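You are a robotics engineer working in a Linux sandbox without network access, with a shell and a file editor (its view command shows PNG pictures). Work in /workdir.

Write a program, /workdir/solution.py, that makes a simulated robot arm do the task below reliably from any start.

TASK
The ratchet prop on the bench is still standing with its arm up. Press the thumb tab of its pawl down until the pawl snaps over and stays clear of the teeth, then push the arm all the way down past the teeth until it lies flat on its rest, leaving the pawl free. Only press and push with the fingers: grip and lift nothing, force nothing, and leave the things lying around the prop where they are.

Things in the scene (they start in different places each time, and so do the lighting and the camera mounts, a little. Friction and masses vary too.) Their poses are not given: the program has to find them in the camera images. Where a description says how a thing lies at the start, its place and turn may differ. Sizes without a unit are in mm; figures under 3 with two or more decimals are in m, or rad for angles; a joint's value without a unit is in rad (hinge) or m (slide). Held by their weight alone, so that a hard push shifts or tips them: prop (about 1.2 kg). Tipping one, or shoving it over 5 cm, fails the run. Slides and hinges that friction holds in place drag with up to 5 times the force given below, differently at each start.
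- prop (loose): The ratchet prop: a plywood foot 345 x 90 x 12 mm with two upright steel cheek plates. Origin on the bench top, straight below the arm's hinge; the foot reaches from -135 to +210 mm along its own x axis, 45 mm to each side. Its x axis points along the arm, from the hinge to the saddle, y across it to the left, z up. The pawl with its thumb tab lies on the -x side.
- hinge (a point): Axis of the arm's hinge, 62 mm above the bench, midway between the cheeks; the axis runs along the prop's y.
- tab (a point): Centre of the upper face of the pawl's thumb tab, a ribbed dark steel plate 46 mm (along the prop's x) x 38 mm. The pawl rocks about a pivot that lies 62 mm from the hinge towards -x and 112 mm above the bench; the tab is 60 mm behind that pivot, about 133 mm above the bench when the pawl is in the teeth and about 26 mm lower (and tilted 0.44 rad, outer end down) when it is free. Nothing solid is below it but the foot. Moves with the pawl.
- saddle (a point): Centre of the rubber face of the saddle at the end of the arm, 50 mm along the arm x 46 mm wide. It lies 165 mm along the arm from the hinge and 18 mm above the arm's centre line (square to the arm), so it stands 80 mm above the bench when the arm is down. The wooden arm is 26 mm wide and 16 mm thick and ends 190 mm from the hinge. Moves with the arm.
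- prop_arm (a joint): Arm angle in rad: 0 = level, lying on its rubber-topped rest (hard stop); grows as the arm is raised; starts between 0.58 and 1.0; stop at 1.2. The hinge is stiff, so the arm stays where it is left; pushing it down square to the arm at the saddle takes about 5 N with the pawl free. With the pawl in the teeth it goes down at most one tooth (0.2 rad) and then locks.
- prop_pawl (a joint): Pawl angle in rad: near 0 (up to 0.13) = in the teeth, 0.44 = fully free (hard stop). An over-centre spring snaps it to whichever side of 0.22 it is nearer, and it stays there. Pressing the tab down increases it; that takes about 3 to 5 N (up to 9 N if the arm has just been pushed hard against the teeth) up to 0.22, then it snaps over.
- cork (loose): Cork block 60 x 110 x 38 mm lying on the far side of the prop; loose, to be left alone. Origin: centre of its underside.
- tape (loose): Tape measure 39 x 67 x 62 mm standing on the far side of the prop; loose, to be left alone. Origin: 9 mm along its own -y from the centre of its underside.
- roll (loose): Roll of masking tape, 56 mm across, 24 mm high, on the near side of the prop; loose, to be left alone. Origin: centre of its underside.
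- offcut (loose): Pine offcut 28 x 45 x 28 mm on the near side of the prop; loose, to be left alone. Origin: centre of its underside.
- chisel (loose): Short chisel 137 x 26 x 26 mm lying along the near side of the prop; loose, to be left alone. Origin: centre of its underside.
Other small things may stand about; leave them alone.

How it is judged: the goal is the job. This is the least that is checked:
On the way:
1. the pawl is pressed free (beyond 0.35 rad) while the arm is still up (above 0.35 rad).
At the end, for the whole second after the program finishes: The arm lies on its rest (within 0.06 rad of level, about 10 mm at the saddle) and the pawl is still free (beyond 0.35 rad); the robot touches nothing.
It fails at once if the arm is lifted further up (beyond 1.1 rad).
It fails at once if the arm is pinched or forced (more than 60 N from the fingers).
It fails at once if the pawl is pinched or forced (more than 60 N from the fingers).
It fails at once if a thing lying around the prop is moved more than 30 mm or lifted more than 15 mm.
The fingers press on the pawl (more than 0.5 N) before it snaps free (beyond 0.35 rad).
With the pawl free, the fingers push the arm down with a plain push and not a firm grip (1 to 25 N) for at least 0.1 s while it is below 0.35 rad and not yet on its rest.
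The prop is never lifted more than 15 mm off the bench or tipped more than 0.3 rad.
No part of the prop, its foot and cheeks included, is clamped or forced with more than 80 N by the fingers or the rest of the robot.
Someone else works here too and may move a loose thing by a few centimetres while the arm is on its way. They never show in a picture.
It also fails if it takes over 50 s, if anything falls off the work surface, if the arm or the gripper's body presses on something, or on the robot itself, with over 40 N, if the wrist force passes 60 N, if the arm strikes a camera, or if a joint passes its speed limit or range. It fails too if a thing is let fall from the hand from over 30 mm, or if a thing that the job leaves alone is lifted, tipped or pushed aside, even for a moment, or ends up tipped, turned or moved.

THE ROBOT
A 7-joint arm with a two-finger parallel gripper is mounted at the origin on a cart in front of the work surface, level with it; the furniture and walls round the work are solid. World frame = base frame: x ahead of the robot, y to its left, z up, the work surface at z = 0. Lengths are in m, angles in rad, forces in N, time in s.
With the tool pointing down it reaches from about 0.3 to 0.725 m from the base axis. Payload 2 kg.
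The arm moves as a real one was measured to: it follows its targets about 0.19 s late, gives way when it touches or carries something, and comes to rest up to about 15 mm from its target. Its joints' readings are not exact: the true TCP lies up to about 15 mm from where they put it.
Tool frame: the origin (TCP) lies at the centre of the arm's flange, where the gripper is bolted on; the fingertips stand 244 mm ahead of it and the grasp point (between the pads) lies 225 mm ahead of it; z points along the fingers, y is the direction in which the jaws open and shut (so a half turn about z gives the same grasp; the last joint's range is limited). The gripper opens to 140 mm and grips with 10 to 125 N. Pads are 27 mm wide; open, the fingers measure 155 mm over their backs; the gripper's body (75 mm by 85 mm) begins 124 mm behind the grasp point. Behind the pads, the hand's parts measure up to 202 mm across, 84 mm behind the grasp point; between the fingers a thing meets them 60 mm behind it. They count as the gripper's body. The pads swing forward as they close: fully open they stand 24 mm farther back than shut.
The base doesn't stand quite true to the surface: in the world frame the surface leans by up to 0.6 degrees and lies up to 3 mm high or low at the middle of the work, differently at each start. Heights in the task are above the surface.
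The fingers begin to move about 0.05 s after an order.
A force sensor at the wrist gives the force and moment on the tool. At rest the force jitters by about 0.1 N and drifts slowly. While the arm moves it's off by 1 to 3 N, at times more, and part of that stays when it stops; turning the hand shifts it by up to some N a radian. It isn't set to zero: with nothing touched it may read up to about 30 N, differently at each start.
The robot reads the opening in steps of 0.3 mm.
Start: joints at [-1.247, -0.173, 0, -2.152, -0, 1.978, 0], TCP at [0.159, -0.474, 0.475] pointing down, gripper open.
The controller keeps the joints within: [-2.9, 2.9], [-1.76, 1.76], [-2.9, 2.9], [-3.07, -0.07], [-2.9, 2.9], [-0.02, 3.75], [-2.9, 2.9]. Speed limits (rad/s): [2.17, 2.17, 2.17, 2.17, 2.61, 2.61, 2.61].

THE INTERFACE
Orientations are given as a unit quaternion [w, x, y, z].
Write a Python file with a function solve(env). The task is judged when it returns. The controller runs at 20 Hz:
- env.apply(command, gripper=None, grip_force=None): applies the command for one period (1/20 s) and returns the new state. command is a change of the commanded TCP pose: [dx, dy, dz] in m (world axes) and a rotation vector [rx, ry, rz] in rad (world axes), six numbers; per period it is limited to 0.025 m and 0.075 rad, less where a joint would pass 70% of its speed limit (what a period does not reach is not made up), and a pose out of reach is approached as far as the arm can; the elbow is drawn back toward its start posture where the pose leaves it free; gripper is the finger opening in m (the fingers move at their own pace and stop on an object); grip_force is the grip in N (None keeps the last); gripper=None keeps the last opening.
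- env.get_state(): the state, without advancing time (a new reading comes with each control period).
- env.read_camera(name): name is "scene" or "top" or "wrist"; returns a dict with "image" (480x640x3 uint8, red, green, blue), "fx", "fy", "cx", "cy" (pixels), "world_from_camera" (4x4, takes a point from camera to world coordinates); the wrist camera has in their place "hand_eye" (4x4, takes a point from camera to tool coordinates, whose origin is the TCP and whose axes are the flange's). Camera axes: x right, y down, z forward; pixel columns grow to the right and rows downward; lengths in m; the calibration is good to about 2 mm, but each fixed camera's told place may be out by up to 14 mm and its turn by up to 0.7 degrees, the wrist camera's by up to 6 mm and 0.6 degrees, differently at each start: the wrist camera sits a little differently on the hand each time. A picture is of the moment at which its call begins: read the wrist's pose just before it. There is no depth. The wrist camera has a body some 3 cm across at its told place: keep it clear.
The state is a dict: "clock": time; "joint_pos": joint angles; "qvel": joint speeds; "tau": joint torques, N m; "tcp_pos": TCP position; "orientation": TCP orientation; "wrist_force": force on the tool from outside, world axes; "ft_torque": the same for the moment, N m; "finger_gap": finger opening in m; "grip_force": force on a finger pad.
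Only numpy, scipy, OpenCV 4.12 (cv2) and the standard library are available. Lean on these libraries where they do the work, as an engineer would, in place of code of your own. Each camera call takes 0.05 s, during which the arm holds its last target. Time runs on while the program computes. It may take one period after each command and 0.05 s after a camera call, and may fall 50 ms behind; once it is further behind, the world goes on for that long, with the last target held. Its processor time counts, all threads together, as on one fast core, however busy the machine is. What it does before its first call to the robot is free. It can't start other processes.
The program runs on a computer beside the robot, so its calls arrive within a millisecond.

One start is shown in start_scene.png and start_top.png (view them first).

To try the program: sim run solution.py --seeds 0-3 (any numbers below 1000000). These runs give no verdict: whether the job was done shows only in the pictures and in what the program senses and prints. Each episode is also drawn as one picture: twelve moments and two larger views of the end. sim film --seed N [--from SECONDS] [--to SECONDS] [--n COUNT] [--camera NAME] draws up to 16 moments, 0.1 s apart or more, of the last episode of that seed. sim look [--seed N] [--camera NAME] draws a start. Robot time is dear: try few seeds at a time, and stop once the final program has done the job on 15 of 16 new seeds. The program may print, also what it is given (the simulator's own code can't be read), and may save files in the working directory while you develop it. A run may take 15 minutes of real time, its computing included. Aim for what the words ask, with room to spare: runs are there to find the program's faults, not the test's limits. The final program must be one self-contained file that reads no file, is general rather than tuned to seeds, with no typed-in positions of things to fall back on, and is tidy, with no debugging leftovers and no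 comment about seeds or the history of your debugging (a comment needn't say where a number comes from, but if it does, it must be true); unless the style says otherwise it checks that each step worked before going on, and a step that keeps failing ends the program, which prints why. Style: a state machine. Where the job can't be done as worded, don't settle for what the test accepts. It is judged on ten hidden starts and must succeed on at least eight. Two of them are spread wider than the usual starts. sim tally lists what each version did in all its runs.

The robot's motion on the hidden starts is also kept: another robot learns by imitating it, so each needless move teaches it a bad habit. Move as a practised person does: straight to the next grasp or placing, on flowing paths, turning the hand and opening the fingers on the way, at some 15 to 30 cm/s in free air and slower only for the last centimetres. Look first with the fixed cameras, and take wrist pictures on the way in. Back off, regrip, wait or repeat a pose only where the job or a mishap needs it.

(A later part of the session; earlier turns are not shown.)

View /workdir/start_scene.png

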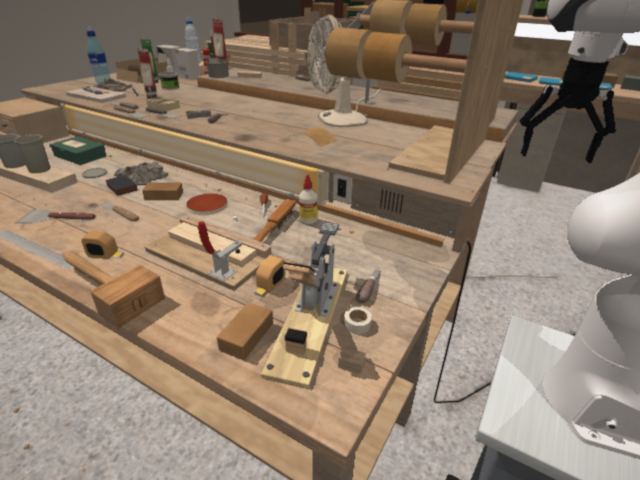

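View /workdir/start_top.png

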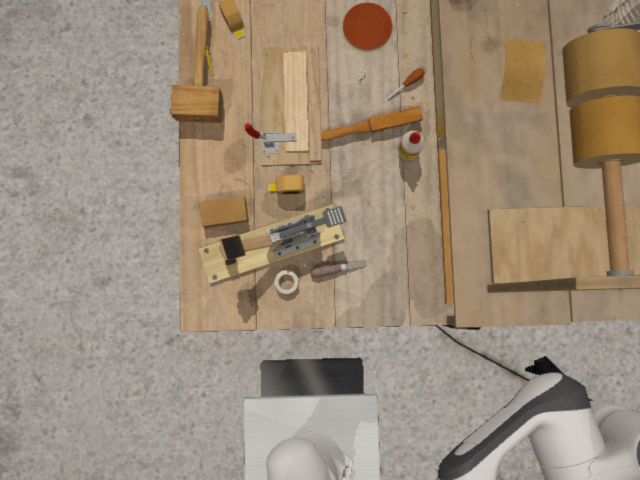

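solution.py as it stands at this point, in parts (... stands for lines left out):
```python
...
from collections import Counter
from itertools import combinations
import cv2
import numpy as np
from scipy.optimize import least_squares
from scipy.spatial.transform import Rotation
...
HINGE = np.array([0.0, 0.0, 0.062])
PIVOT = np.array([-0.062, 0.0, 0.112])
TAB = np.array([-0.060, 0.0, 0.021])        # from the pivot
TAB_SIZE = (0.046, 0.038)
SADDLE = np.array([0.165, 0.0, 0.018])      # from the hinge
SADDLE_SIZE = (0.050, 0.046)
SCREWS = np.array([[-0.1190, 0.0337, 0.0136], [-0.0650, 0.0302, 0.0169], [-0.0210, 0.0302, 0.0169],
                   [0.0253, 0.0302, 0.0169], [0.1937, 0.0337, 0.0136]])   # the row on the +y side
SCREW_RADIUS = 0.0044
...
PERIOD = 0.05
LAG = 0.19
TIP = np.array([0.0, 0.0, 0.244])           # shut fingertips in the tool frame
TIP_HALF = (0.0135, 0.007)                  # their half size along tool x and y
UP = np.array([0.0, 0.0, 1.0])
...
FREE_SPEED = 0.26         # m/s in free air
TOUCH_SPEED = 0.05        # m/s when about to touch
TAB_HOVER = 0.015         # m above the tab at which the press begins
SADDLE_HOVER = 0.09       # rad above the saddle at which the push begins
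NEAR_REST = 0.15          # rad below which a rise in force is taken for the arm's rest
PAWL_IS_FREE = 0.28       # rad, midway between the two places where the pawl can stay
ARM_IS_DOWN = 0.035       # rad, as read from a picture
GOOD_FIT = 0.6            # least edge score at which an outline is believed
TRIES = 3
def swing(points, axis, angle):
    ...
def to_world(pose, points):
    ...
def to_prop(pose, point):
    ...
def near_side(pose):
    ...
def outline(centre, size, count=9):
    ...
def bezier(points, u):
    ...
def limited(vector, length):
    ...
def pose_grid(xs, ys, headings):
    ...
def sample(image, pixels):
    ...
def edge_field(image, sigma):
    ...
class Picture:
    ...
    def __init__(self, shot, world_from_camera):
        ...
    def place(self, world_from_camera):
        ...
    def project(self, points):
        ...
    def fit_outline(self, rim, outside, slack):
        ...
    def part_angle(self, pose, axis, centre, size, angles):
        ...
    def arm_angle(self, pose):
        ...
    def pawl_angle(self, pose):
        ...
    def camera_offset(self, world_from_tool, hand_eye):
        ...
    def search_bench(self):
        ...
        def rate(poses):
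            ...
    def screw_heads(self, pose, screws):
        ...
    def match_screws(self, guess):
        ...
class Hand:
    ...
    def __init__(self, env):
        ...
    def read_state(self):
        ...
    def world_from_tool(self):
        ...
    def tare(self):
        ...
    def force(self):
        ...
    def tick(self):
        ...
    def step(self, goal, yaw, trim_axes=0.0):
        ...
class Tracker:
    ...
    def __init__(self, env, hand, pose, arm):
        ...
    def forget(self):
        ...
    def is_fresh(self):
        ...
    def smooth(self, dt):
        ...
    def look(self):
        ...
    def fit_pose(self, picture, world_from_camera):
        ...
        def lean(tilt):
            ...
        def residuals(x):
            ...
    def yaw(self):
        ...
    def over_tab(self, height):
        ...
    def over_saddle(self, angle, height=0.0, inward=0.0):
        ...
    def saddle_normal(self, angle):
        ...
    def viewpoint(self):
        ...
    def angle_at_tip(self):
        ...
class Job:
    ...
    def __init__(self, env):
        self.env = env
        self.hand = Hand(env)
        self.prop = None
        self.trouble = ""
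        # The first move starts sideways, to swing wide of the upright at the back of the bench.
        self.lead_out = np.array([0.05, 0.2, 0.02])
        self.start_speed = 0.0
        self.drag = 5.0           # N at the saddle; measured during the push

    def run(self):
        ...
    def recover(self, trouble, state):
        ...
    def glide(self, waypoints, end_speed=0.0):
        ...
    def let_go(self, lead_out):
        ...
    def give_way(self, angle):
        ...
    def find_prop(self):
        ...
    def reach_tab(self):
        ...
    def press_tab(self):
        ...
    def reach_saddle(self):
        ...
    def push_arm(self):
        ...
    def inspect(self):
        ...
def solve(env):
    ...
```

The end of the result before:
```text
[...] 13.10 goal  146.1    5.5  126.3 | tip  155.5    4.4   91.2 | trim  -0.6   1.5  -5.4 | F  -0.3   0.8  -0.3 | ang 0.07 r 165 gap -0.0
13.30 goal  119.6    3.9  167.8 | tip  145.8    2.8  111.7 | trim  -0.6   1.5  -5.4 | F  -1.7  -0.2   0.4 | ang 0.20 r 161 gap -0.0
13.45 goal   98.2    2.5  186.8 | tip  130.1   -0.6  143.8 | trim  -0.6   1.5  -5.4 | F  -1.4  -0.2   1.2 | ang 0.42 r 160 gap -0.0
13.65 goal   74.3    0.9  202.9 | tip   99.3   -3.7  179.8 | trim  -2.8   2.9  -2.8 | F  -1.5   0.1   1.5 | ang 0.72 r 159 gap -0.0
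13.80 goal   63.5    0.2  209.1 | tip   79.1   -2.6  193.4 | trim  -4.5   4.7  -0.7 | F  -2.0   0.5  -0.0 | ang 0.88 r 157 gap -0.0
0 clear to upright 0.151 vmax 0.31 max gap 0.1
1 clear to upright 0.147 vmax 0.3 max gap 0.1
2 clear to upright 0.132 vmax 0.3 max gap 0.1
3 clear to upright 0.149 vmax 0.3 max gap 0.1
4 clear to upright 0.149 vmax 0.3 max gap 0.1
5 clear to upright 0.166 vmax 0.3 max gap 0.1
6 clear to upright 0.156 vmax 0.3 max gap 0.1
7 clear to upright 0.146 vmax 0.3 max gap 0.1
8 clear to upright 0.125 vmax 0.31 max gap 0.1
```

```bash
cd /workdir; sed -i 's/np.array(\[0.05, 0.2, 0.02\])/np.array([0.03, 0.22, 0.02])/' solution.py; sed -n '15,50p;255,600p' solution.py
```

```bash
cd /workdir; sim run solution.py --seeds 100-103
```

```text
cv2.setNumThreads(1)

# The prop, in its own frame (m). A prop pose is [x, y, z, heading] in the world.
HINGE = np.array([0.0, 0.0, 0.062])
PIVOT = np.array([-0.062, 0.0, 0.112])
TAB = np.array([-0.060, 0.0, 0.021])        # from the pivot
TAB_SIZE = (0.046, 0.038)
SADDLE = np.array([0.165, 0.0, 0.018])      # from the hinge
SADDLE_SIZE = (0.050, 0.046)
SCREWS = np.array([[-0.1190, 0.0337, 0.0136], [-0.0650, 0.0302, 0.0169], [-0.0210, 0.0302, 0.0169],
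                   [0.0253, 0.0302, 0.0169], [0.1937, 0.0337, 0.0136]])   # the row on the +y side
SCREW_RADIUS = 0.0044

# The robot.
PERIOD = 0.05
LAG = 0.19
TIP = np.array([0.0, 0.0, 0.244])           # shut fingertips in the tool frame
TIP_HALF = (0.0135, 0.007)                  # their half size along tool x and y
UP = np.array([0.0, 0.0, 1.0])

# The job.
FREE_SPEED = 0.26         # m/s in free air
TOUCH_SPEED = 0.05        # m/s when about to touch
TAB_HOVER = 0.015         # m above the tab at which the press begins
SADDLE_HOVER = 0.09       # rad above the saddle at which the push begins
NEAR_REST = 0.15          # rad below which a rise in force is taken for the arm's rest
PAWL_IS_FREE = 0.28       # rad, midway between the two places where the pawl can stay
ARM_IS_DOWN = 0.035       # rad, as read from a picture
GOOD_FIT = 0.6            # least edge score at which an outline is believed
TRIES = 3


# ---------------------------------------------------------------- geometry

def swing(points, axis, angle):
    """Points of a part that has been turned about the prop's y axis, +x end up."""
    """Steers the shut fingertips, pointing down, and trims out the arm's standing error."""

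    def __init__(self, env):
        self.env = env
        self.read_state()
        self.sent_pos, self.sent_rot = self.state["tcp_pos"].copy(), self.rot
        x_axis = self.rot.as_matrix()[:, 0]
        self.goal, self.yaw = self.tip.copy(), np.arctan2(x_axis[1], x_axis[0])
        self.expected = self.tip.copy()      # where an exact arm with the same lag would be
        self.trim = np.zeros(3)
        self.forces = [self.state["wrist_force"]]
        self.force_zero = self.forces[0]
        self.stepped = self.now

    def read_state(self):
        self.state = self.env.get_state()
        self.now = self.state["clock"]
        self.rot = Rotation.from_quat(self.state["orientation"], scalar_first=True)
        self.tip = self.state["tcp_pos"] + self.rot.apply(TIP)

    def world_from_tool(self):
        pose = np.eye(4)
        pose[:3, :3], pose[:3, 3] = self.rot.as_matrix(), self.state["tcp_pos"]
        return pose

    def tare(self):
        self.force_zero = np.median(self.forces[-8:], axis=0)

    def force(self):
        return np.mean(self.forces[-2:], axis=0) - self.force_zero

    def tick(self):
        """Time to cover with the next command: two periods if a picture was taken."""
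        return float(np.clip(self.now - self.stepped, PERIOD, 2 * PERIOD))

    def step(self, goal, yaw, trim_axes=0.0):
        """One period toward the goal; the trim is updated only along the given world axes."""
        dt = self.tick()
        self.stepped, self.goal, self.yaw = self.now, goal, yaw
        rot = Rotation.from_euler("xz", [np.pi, yaw])
        move = limited(goal + self.trim - rot.apply(TIP) - self.sent_pos, 0.025)
        turn = limited((rot * self.sent_rot.inv()).as_rotvec(), 0.075)
        self.env.apply(np.r_[move, turn], gripper=0.0, grip_force=30.0)
        self.sent_pos, self.sent_rot = self.sent_pos + move, Rotation.from_rotvec(turn) * self.sent_rot
        self.read_state()
        self.forces.append(self.state["wrist_force"])
        self.expected += (goal - self.expected) * (1 - np.exp(-dt / LAG))
        error = limited(self.expected - self.tip, 0.01) * trim_axes
        self.trim = limited(self.trim + 2.5 * dt * error, 0.025)


class Tracker:
    """What the cameras have told of the prop, and a smoothed copy of it to steer by."""

    def __init__(self, env, hand, pose, arm):
        self.env, self.hand = env, hand
        self.pose, self.arm, self.pawl = pose, arm, None
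        self.aim, self.aim_arm = pose.copy(), arm
        self.camera_offset, self.offset_fit = np.zeros(3), 0.8
        self.tilt = 0.0           # rad by which the hand leans along the prop, unknown to its joints
        self.looked = -np.inf
        self.forget()

    def forget(self):
        """A touch may have changed things: nothing counts as seen until it is seen again."""
        self.seen = -np.inf
        self.arm_fit = self.pawl_fit = 0.0

    def is_fresh(self):
        return self.hand.now - self.seen < 0.7

    def smooth(self, dt):
        share = min(1.0, 5 * dt)
        self.aim = self.aim + share * (self.pose - self.aim)
        self.aim_arm += share * (self.arm - self.aim_arm)

    def look(self):
        """Take a wrist picture, if one is due."""
        hand = self.hand
        if hand.now - self.looked < 0.29:
            return
        hand.read_state()
        self.looked, tool = hand.now, hand.world_from_tool()
        shot = self.env.read_camera("wrist")
        hand_eye = np.array(shot["hand_eye"])
        picture = Picture(shot, tool @ hand_eye)
        if hand.state["finger_gap"] < 0.001 and self.offset_fit < 0.93:
            offset, fit = picture.camera_offset(tool, hand_eye)
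            if fit > self.offset_fit:
                self.camera_offset, self.offset_fit = offset, fit
        hand_eye[:3, 3] += self.camera_offset
        if self.fit_pose(picture, tool @ hand_eye):
            arm, arm_fit = picture.arm_angle(self.pose)
            pawl, pawl_fit = picture.pawl_angle(self.pose)
            if arm_fit > max(GOOD_FIT, self.arm_fit):
                self.arm, self.arm_fit = arm, arm_fit
            if pawl_fit > max(GOOD_FIT, self.pawl_fit):
                self.pawl, self.pawl_fit = pawl, pawl_fit
        hand.read_state()

    def fit_pose(self, picture, world_from_camera):
        """Fit the prop's pose and the hand's tilt about its fingertips to the screws; True if it worked."""
        across = np.array([-np.sin(self.pose[3]), np.cos(self.pose[3]), 0.0])

        def lean(tilt):
            turn = np.eye(4)
            turn[:3, :3] = cv2.Rodrigues(tilt * across)[0]
            turn[:3, 3] = self.hand.tip - turn[:3, :3] @ self.hand.tip
            picture.place(turn @ world_from_camera)

        def residuals(x):
            lean(x[4])
            return np.append(picture.project(to_world(x[:4], screws)) - pixels, 20 * (x[4] - self.tilt))

        lean(self.tilt)
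        match = picture.match_screws(self.pose)
        if match is None:
            return False
        screws, pixels = match
        fit = least_squares(residuals, np.append(self.pose, self.tilt), method="lm")
        if np.abs(fit.fun).max() > 2.0 or abs(fit.x[2]) > 0.035 or abs(fit.x[4]) > 0.08:
            return False
        self.pose, self.tilt, self.seen = fit.x[:4], fit.x[4], self.hand.now
        lean(self.tilt)
        return True

    def yaw(self):
        """The hand's turn that lays the jaws along the prop, with the camera on its near side."""
        yaw = self.aim[3] - near_side(self.aim) * np.pi / 2
        return np.arctan2(np.sin(yaw), np.cos(yaw))

    def over_tab(self, height):
        return to_world(self.aim, PIVOT + TAB + [-0.002, 0, height])

    def over_saddle(self, angle, height=0.0, inward=0.0):
        """Where the fingertips stand when their leading edge is over the saddle at this arm angle."""
        edge = swing(SADDLE + [0.004 - inward, 0, height], HINGE, angle)
        return to_world(self.aim, edge - [TIP_HALF[1], 0, 0])

    def saddle_normal(self, angle):
        return self.over_saddle(angle, 1.0) - self.over_saddle(angle)

    def viewpoint(self):
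        """A place for the fingertips, clear of the arm, from which tab and saddle both show."""
        return to_world(self.aim, [0.06, 0, 0.21 + 0.07 * max(self.aim_arm, 0.0)])

    def angle_at_tip(self):
        """The angle of an arm whose saddle lies against the fingertips."""
        x, _, z = to_prop(self.aim, self.hand.tip) + [TIP_HALF[1], 0, 0] - HINGE
        return np.arctan2(z, x) - np.arctan2(SADDLE[2], SADDLE[0])


# ----------------------------------------------------------- state machine

class Job:
    """Each state is a method that does one step, checks it and returns the next state."""

    def __init__(self, env):
        self.env = env
        self.hand = Hand(env)
        self.prop = None
        self.trouble = ""
        # The first move starts sideways, to swing wide of the upright at the back of the bench.
        self.lead_out = np.array([0.03, 0.22, 0.02])
        self.start_speed = 0.0
        self.drag = 5.0           # N at the saddle; measured during the push

    def run(self):
        entries = Counter()
        state = self.find_prop
        while state:
            name = state.__name__
            entries[name] += 1
            if entries[name] > TRIES:
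                print(f"Giving up at {name}: {self.trouble}")
                return
            print(f"{self.hand.now:5.2f} s  {name}")
            state = state()

    def recover(self, trouble, state):
        print(f"         {trouble}")
        self.trouble = trouble
        return state

    def glide(self, waypoints, end_speed=0.0):
        """Leave along lead_out and follow a Bezier curve, watching the prop on the last stretch.

        waypoints() gives the curve's remaining control points, which move with the prop.
        """
        hand, prop = self.hand, self.prop
        start, start_yaw = hand.goal, hand.yaw
        us = np.linspace(0, 1, 40)
        u, speed = 0.0, self.start_speed
        while u < 1:
            dt = hand.tick()
            prop.smooth(dt)
            points = np.array([start, start + self.lead_out, *waypoints()])
            curve = bezier(points[:, None], us[:, None])
            lengths = np.r_[0, np.cumsum(np.linalg.norm(np.diff(curve, axis=0), axis=1))]
            done = np.interp(u, us, lengths)
            left = lengths[-1] - done
            speed = min(FREE_SPEED, speed + 0.6 * dt, np.sqrt(end_speed ** 2 + 2 * 0.3 * left))
            done += speed * dt
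            u = np.interp(done, lengths, us)
            turned = min(1.0, done / (0.8 * lengths[-1]))
            yaw = start_yaw + (prop.yaw() - start_yaw) * turned ** 2 * (3 - 2 * turned)
            hand.step(bezier(points, u), yaw, trim_axes=float(left < 0.05))
            if left < 0.27 and done > min(0.07, left) and u < 1:
                prop.look()
        self.lead_out, self.start_speed = 0.08 * UP, 0.0

    def let_go(self, lead_out):
        """Have the next glide unload the fingers briskly along lead_out."""
        self.lead_out, self.start_speed = lead_out, 0.12
        self.prop.forget()

    def give_way(self, angle):
        """The level velocity that keeps the push steep, so that the loose prop is not shoved along.

        It yields to side forces, but draws the fingertips back if they slip on the saddle.
        """
        force = self.hand.force()
        excess = force - 0.5 * force[2] * self.prop.saddle_normal(angle)
        slip = self.prop.over_saddle(angle) - self.hand.tip
        return (1 - UP) * (0.005 * excess + 3.0 * (slip - limited(slip, 0.008)))

    def find_prop(self):
        shot = self.env.read_camera("top")
        found = Picture(shot, shot["world_from_camera"]).search_bench()
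        if found is None:
            return self.recover("the top camera shows no prop", self.find_prop)
        self.prop = Tracker(self.env, self.hand, *found)
        return self.reach_tab

    def reach_tab(self):
        prop = self.prop
        self.glide(lambda: [prop.over_tab(0.15), prop.over_tab(TAB_HOVER)], TOUCH_SPEED)
        if not prop.is_fresh():
            return self.recover("the wrist camera has lost the prop", self.inspect)
        return self.press_tab

    def press_tab(self):
        """Press straight down, over the snap, until the pawl's stop is felt."""
        hand, prop = self.hand, self.prop
        hand.tare()
        height, deadline = TAB_HOVER, hand.now + 4.0
        while height > -0.06 and hand.now < deadline:
            dt = hand.tick()
            prop.smooth(dt)
            offset = hand.tip - to_world(prop.pose, PIVOT + TAB)
            clear = offset[2] > 0.015
            if not clear or np.hypot(*offset[:2]) < 0.015:     # wait above a tab that has been moved
                height -= TOUCH_SPEED * dt
            hand.step(prop.over_tab(height), prop.yaw(), trim_axes=(1 - UP) * (offset[2] > 0.005))
            if clear:
                hand.tare()
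                prop.look()
            at_stop = offset[2] < -0.008 and hand.force()[2] > 7.5
            if at_stop or offset[2] < -0.038 or hand.force()[2] > 15:
                break
        self.let_go(0.13 * UP)
        return self.reach_saddle

    def reach_saddle(self):
        """Arch over the pawl to the saddle, checking on the way that the pawl is free."""
        prop = self.prop
        self.glide(lambda: [prop.over_saddle(prop.aim_arm + SADDLE_HOVER, height) for height in (0.085, 0.0)],
                   TOUCH_SPEED)
        self.lead_out = 0.08 * prop.saddle_normal(prop.aim_arm)
        if not (prop.is_fresh() and prop.arm_fit and prop.pawl_fit):
            return self.recover("the wrist camera does not show both arm and pawl", self.inspect)
        if prop.pawl < PAWL_IS_FREE:
            return self.recover("the pawl is still in the teeth", self.reach_tab)
        return self.push_arm

    def push_arm(self):
        """Follow the saddle's arc down until the push rises above the hinge's drag at the rest."""
        hand, prop = self.hand, self.prop
        hand.tare()
        goal = angle = prop.aim_arm + SADDLE_HOVER
        rate, give = TOUCH_SPEED / SADDLE[0], np.zeros(3)
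        pushes, touching = [], False
        while goal > angle - 0.7 and angle > -0.1:
            dt = hand.tick()
            prop.smooth(dt)
            if touching:
                rate = min(np.interp(angle, [0.12, 0.38], [0.2, 0.6]), rate + 1.5 * dt)
                give = limited(give + dt * self.give_way(angle), 0.05)
            goal -= rate * dt
            # The harder the hinge holds the hand back, the more the push bears in toward the foot.
            held_back = max(0.0, (hand.tip - hand.expected) @ prop.saddle_normal(angle))
            hand.step(prop.over_saddle(goal, inward=0.45 * np.sin(angle) * held_back) + give, prop.yaw())
            angle = prop.angle_at_tip()
            push = hand.force() @ prop.saddle_normal(angle)
            touching = touching or push > 2.5 or angle < prop.arm - 0.06
            if NEAR_REST < angle < prop.arm - 0.1:
                pushes.append(push)
                self.drag = np.median(pushes[-10:])
            if (angle < NEAR_REST and push > self.drag + 4) or np.linalg.norm(hand.force()) > 42:
                break
        self.let_go(0.09 * prop.saddle_normal(angle))
        prop.arm = prop.aim_arm = angle
        return self.inspect

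    def inspect(self):
        """Withdraw to where both parts show, and decide from their angles what is left to do."""
        hand, prop = self.hand, self.prop
        prop.forget()
        self.glide(lambda: [prop.viewpoint()])
        deadline = hand.now + 1.0
        while not (prop.arm_fit and prop.pawl_fit and prop.is_fresh()):
            if hand.now > deadline:
                print("Giving up: the wrist camera does not show the prop's arm and pawl")
                return None
            hand.step(hand.goal, hand.yaw)
            prop.look()
        self.lead_out = np.zeros(3)
        if prop.pawl < PAWL_IS_FREE:
            return self.recover("the pawl is in the teeth", self.reach_tab)
        if prop.arm > ARM_IS_DOWN:
            return self.recover("the arm is not on its rest", self.reach_saddle)
        print(f"Done: arm at {prop.arm:.2f} rad, pawl at {prop.pawl:.2f} rad")
        return None


def solve(env):
    Job(env).run()
```

```text
seed 100: ran (9.9 s)
  peaks (forces smoothed over 0.04 s; joint_speed as a share of its limit): {'wrist_N': 13.91, 'joint_speed': 0.28}
  printed:
     0.00 s  find_prop
     0.00 s  reach_tab
     2.75 s  press_tab
     3.70 s  reach_saddle
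     5.10 s  push_arm
     7.55 s  inspect
    Done: arm at 0.00 rad, pawl at 0.44 rad
seed 101: ran (9.85 s)
  peaks (forces smoothed over 0.04 s; joint_speed as a share of its limit): {'wrist_N': 13.15, 'joint_speed': 0.27}
  printed:
     0.00 s  find_prop
     0.00 s  reach_tab
     2.50 s  press_tab
     3.50 s  reach_saddle
     4.85 s  push_arm
     7.50 s  inspect
    Done: arm at 0.00 rad, pawl at 0.48 rad
seed 102: ran (9.95 s)
  peaks (forces smoothed over 0.04 s; joint_speed as a share of its limit): {'wrist_N': 14.82, 'joint_speed': 0.28}
  printed:
     0.00 s  find_prop
     0.00 s  reach_tab
     2.85 s  press_tab
     3.85 s  reach_saddle
     5.25 s  push_arm
     7.60 s  inspect
    Done: arm at 0.00 rad, pawl at 0.50 rad
seed 103: ran (9.65 s)
  peaks (forces smoothed over 0.04 s; joint_speed as a share of its limit): {'wrist_N': 14.22, 'joint_speed': 0.31}
  printed:
     0.00 s  find_prop
     0.00 s  reach_tab
     2.50 s  press_tab
     3.45 s  reach_saddle
     4.80 s  push_arm
     7.30 s  inspect
    Done: arm at 0.00 rad, pawl at 0.50 rad
seed 100 drawn, picture: /workdir/pics/film_24_100.png
seed 101 drawn, picture: /workdir/pics/film_24_101.png
seed 102 drawn, picture: /workdir/pics/film_24_102.png
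seed 103 drawn, picture: /workdir/pics/film_24_103.png
4 run
```

```bash
cd /workdir; sim run solution.py --seeds 104-109 | grep -v " s  "
```

View /workdir/pics/film_24_101.png

```text
seed 104: ran (9.65 s)
  peaks (forces smoothed over 0.04 s; joint_speed as a share of its limit): {'wrist_N': 13.69, 'joint_speed': 0.3}
  printed:
    Done: arm at 0.00 rad, pawl at 0.50 rad
seed 105: ran (9.5 s)
  peaks (forces smoothed over 0.04 s; joint_speed as a share of its limit): {'wrist_N': 13.14, 'joint_speed': 0.26}
  printed:
    Done: arm at 0.00 rad, pawl at 0.50 rad
seed 106: ran (9.75 s)
  peaks (forces smoothed over 0.04 s; joint_speed as a share of its limit): {'wrist_N': 13.52, 'joint_speed': 0.28}
  printed:
    Done: arm at 0.00 rad, pawl at 0.48 rad
seed 107: ran (9.35 s)
  peaks (forces smoothed over 0.04 s; joint_speed as a share of its limit): {'wrist_N': 13.78, 'joint_speed': 0.29}
  printed:
    Done: arm at 0.00 rad, pawl at 0.50 rad
seed 108: ran (9.25 s)
  peaks (forces smoothed over 0.04 s; joint_speed as a share of its limit): {'wrist_N': 13.94, 'joint_speed': 0.3}
  printed:
    Done: arm at 0.01 rad, pawl at 0.50 rad
seed 109: ran (9.8 s)
  peaks (forces smoothed over 0.04 s; joint_speed as a share of its limit): {'wrist_N': 12.98, 'joint_speed': 0.3}
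  printed:
    Done: arm at 0.00 rad, pawl at 0.52 rad
seed 104 drawn, picture: /workdir/pics/film_30_104.png
seed 105 drawn, picture: /workdir/pics/film_30_105.png
seed 106 drawn, picture: /workdir/pics/film_30_106.png
seed 107 drawn, picture: /workdir/pics/film_30_107.png
seed 108 drawn, picture: /workdir/pics/film_30_108.png
seed 109 drawn, picture: /workdir/pics/film_30_109.png
6 run
```

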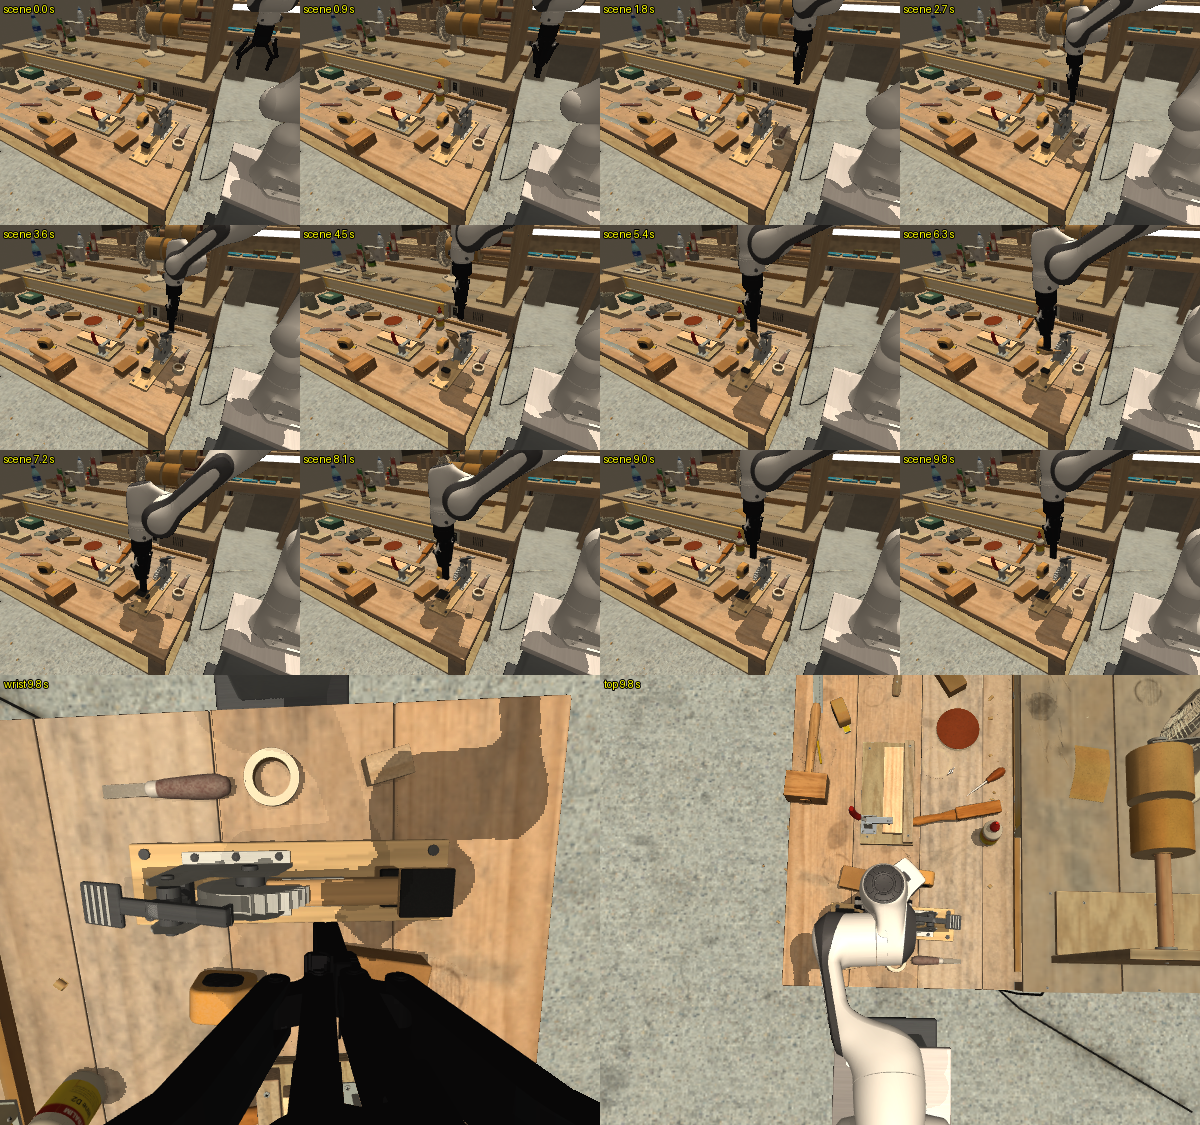

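```bash
cd /workdir; sim run solution.py --seeds 110-115 | grep -v " s  "; python3 - <<'E'
import cv2,glob,numpy as np
t=[]
for s in range(100,116):
    im=cv2.imread(glob.glob(f'pics/film_*_{s}.png')[0]);a=im[:225,:300,2];b=im[450:675,900:,2]
    d=cv2.resize(np.dstack([a,b,b])[90:190,95:205],(264,240),interpolation=cv2.INTER_CUBIC)
    w=cv2.resize(im[740:1020,40:500],(394,240));cv2.putText(w,str(s),(5,20),0,.7,(255,255,255),2);t.append(np.hstack([d,w]))
t+=[t[0]*0]*2
cv2.imwrite('s.png',np.vstack([np.hstack(t[i:i+3]) for i in range(0,18,3)]))
E
sim tally
```

View /workdir/s.png

```text
seed 110: ran (9.3 s)
  peaks (forces smoothed over 0.04 s; joint_speed as a share of its limit): {'wrist_N': 13.02, 'joint_speed': 0.27}
  printed:
    Done: arm at 0.00 rad, pawl at 0.50 rad
seed 111: ran (9.85 s)
  peaks (forces smoothed over 0.04 s; joint_speed as a share of its limit): {'wrist_N': 13.29, 'joint_speed': 0.26}
  printed:
    Done: arm at 0.00 rad, pawl at 0.50 rad
seed 112: ran (9.4 s)
  peaks (forces smoothed over 0.04 s; joint_speed as a share of its limit): {'wrist_N': 13.84, 'joint_speed': 0.27}
  printed:
    Done: arm at -0.01 rad, pawl at 0.44 rad
seed 113: ran (9.65 s)
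  peaks (forces smoothed over 0.04 s; joint_speed as a share of its limit): {'wrist_N': 14.46, 'joint_speed': 0.26}
  printed:
    Done: arm at 0.00 rad, pawl at 0.50 rad
seed 114: ran (9.55 s)
  peaks (forces smoothed over 0.04 s; joint_speed as a share of its limit): {'wrist_N': 13.09, 'joint_speed': 0.3}
  printed:
    Done: arm at 0.00 rad, pawl at 0.50 rad
seed 115: ran (9.25 s)
  peaks (forces smoothed over 0.04 s; joint_speed as a share of its limit): {'wrist_N': 13.12, 'joint_speed': 0.29}
  printed:
    Done: arm at 0.00 rad, pawl at 0.50 rad
seed 110 drawn, picture: /workdir/pics/film_36_110.png
seed 111 drawn, picture: /workdir/pics/film_36_111.png
seed 112 drawn, picture: /workdir/pics/film_36_112.png
seed 113 drawn, picture: /workdir/pics/film_36_113.png
seed 114 drawn, picture: /workdir/pics/film_36_114.png
seed 115 drawn, picture: /workdir/pics/film_36_115.png
6 run
version 1, grab.py: 10 runs, on seeds 0-9; peak wrist force 0 N, highest fall 0 mm, largest shift of a thing to be left alone 0 mm
version 2, ex.py: 1 runs, on seeds 3; peak wrist force 1 N, highest fall 0 mm, largest shift of a thing to be left alone 0 mm
version 3, dev.py: 1 runs, on seeds 2; peak wrist force 24 N, highest fall 0 mm, largest shift of a thing to be left alone 0 mm
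version 4, dev.py: 3 runs, on seeds 4-6; peak wrist force 16 N, highest fall 0 mm, largest shift of a thing to be left alone 0 mm
version 5, dev.py: 4 runs, on seeds 6-9; peak wrist force 15 N, highest fall 0 mm, largest shift of a thing to be left alone 0 mm
version 6, fault.py: 1 runs, on seeds 10; peak wrist force 14 N, highest fall 0 mm, largest shift of a thing to be left alone 0 mm
version 7, solution.py as it stands: 16 runs, on seeds 100-115; peak wrist force 15 N, highest fall 0 mm, largest shift of a thing to be left alone 0 mm
```

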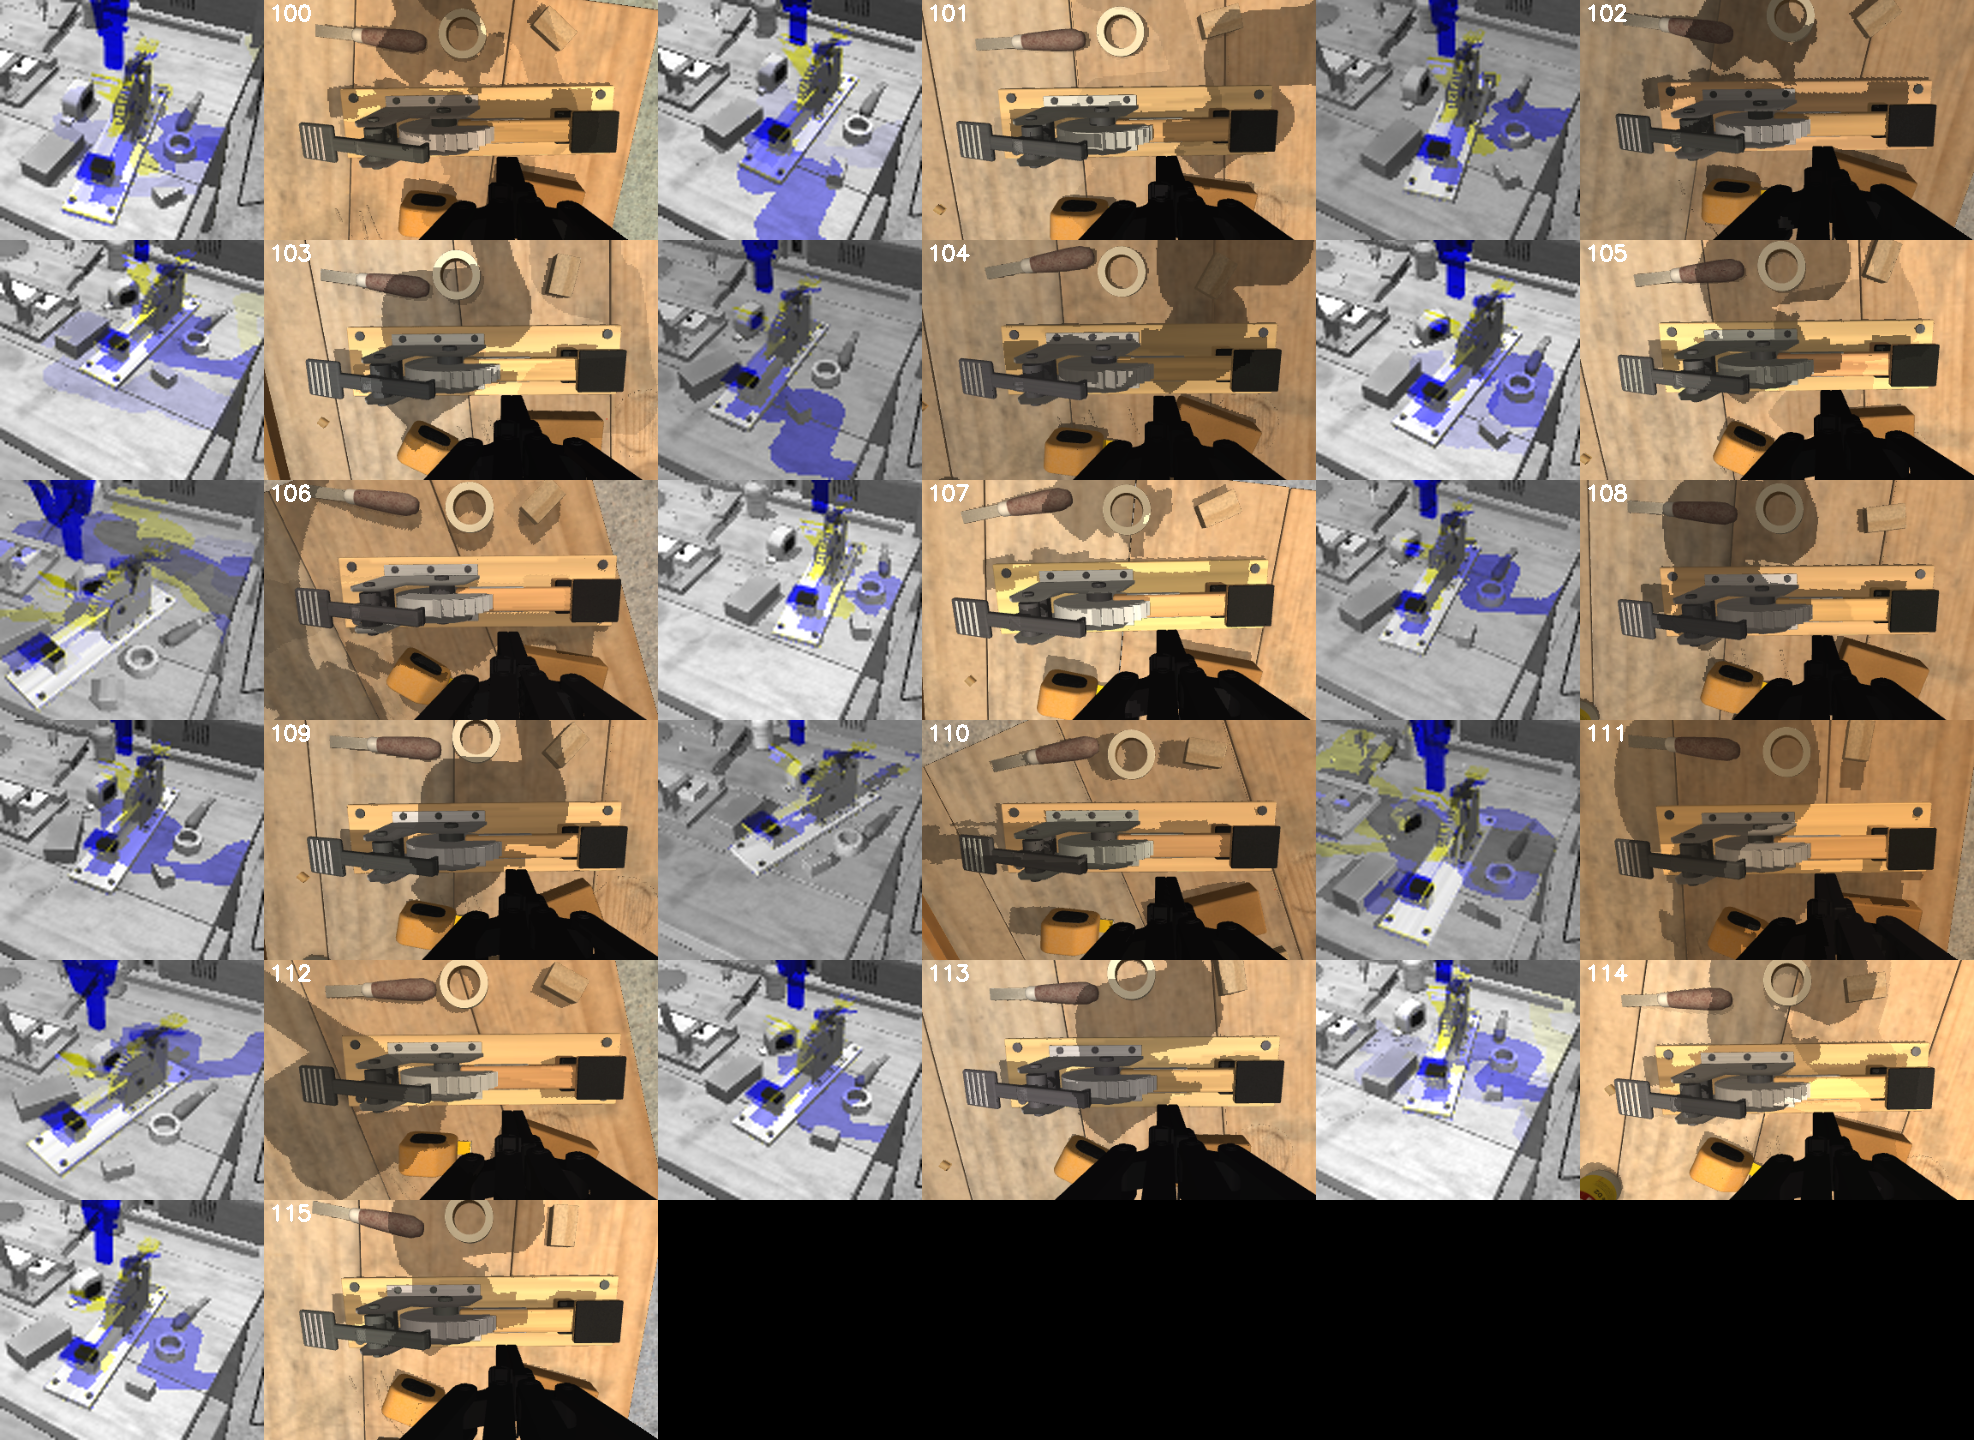

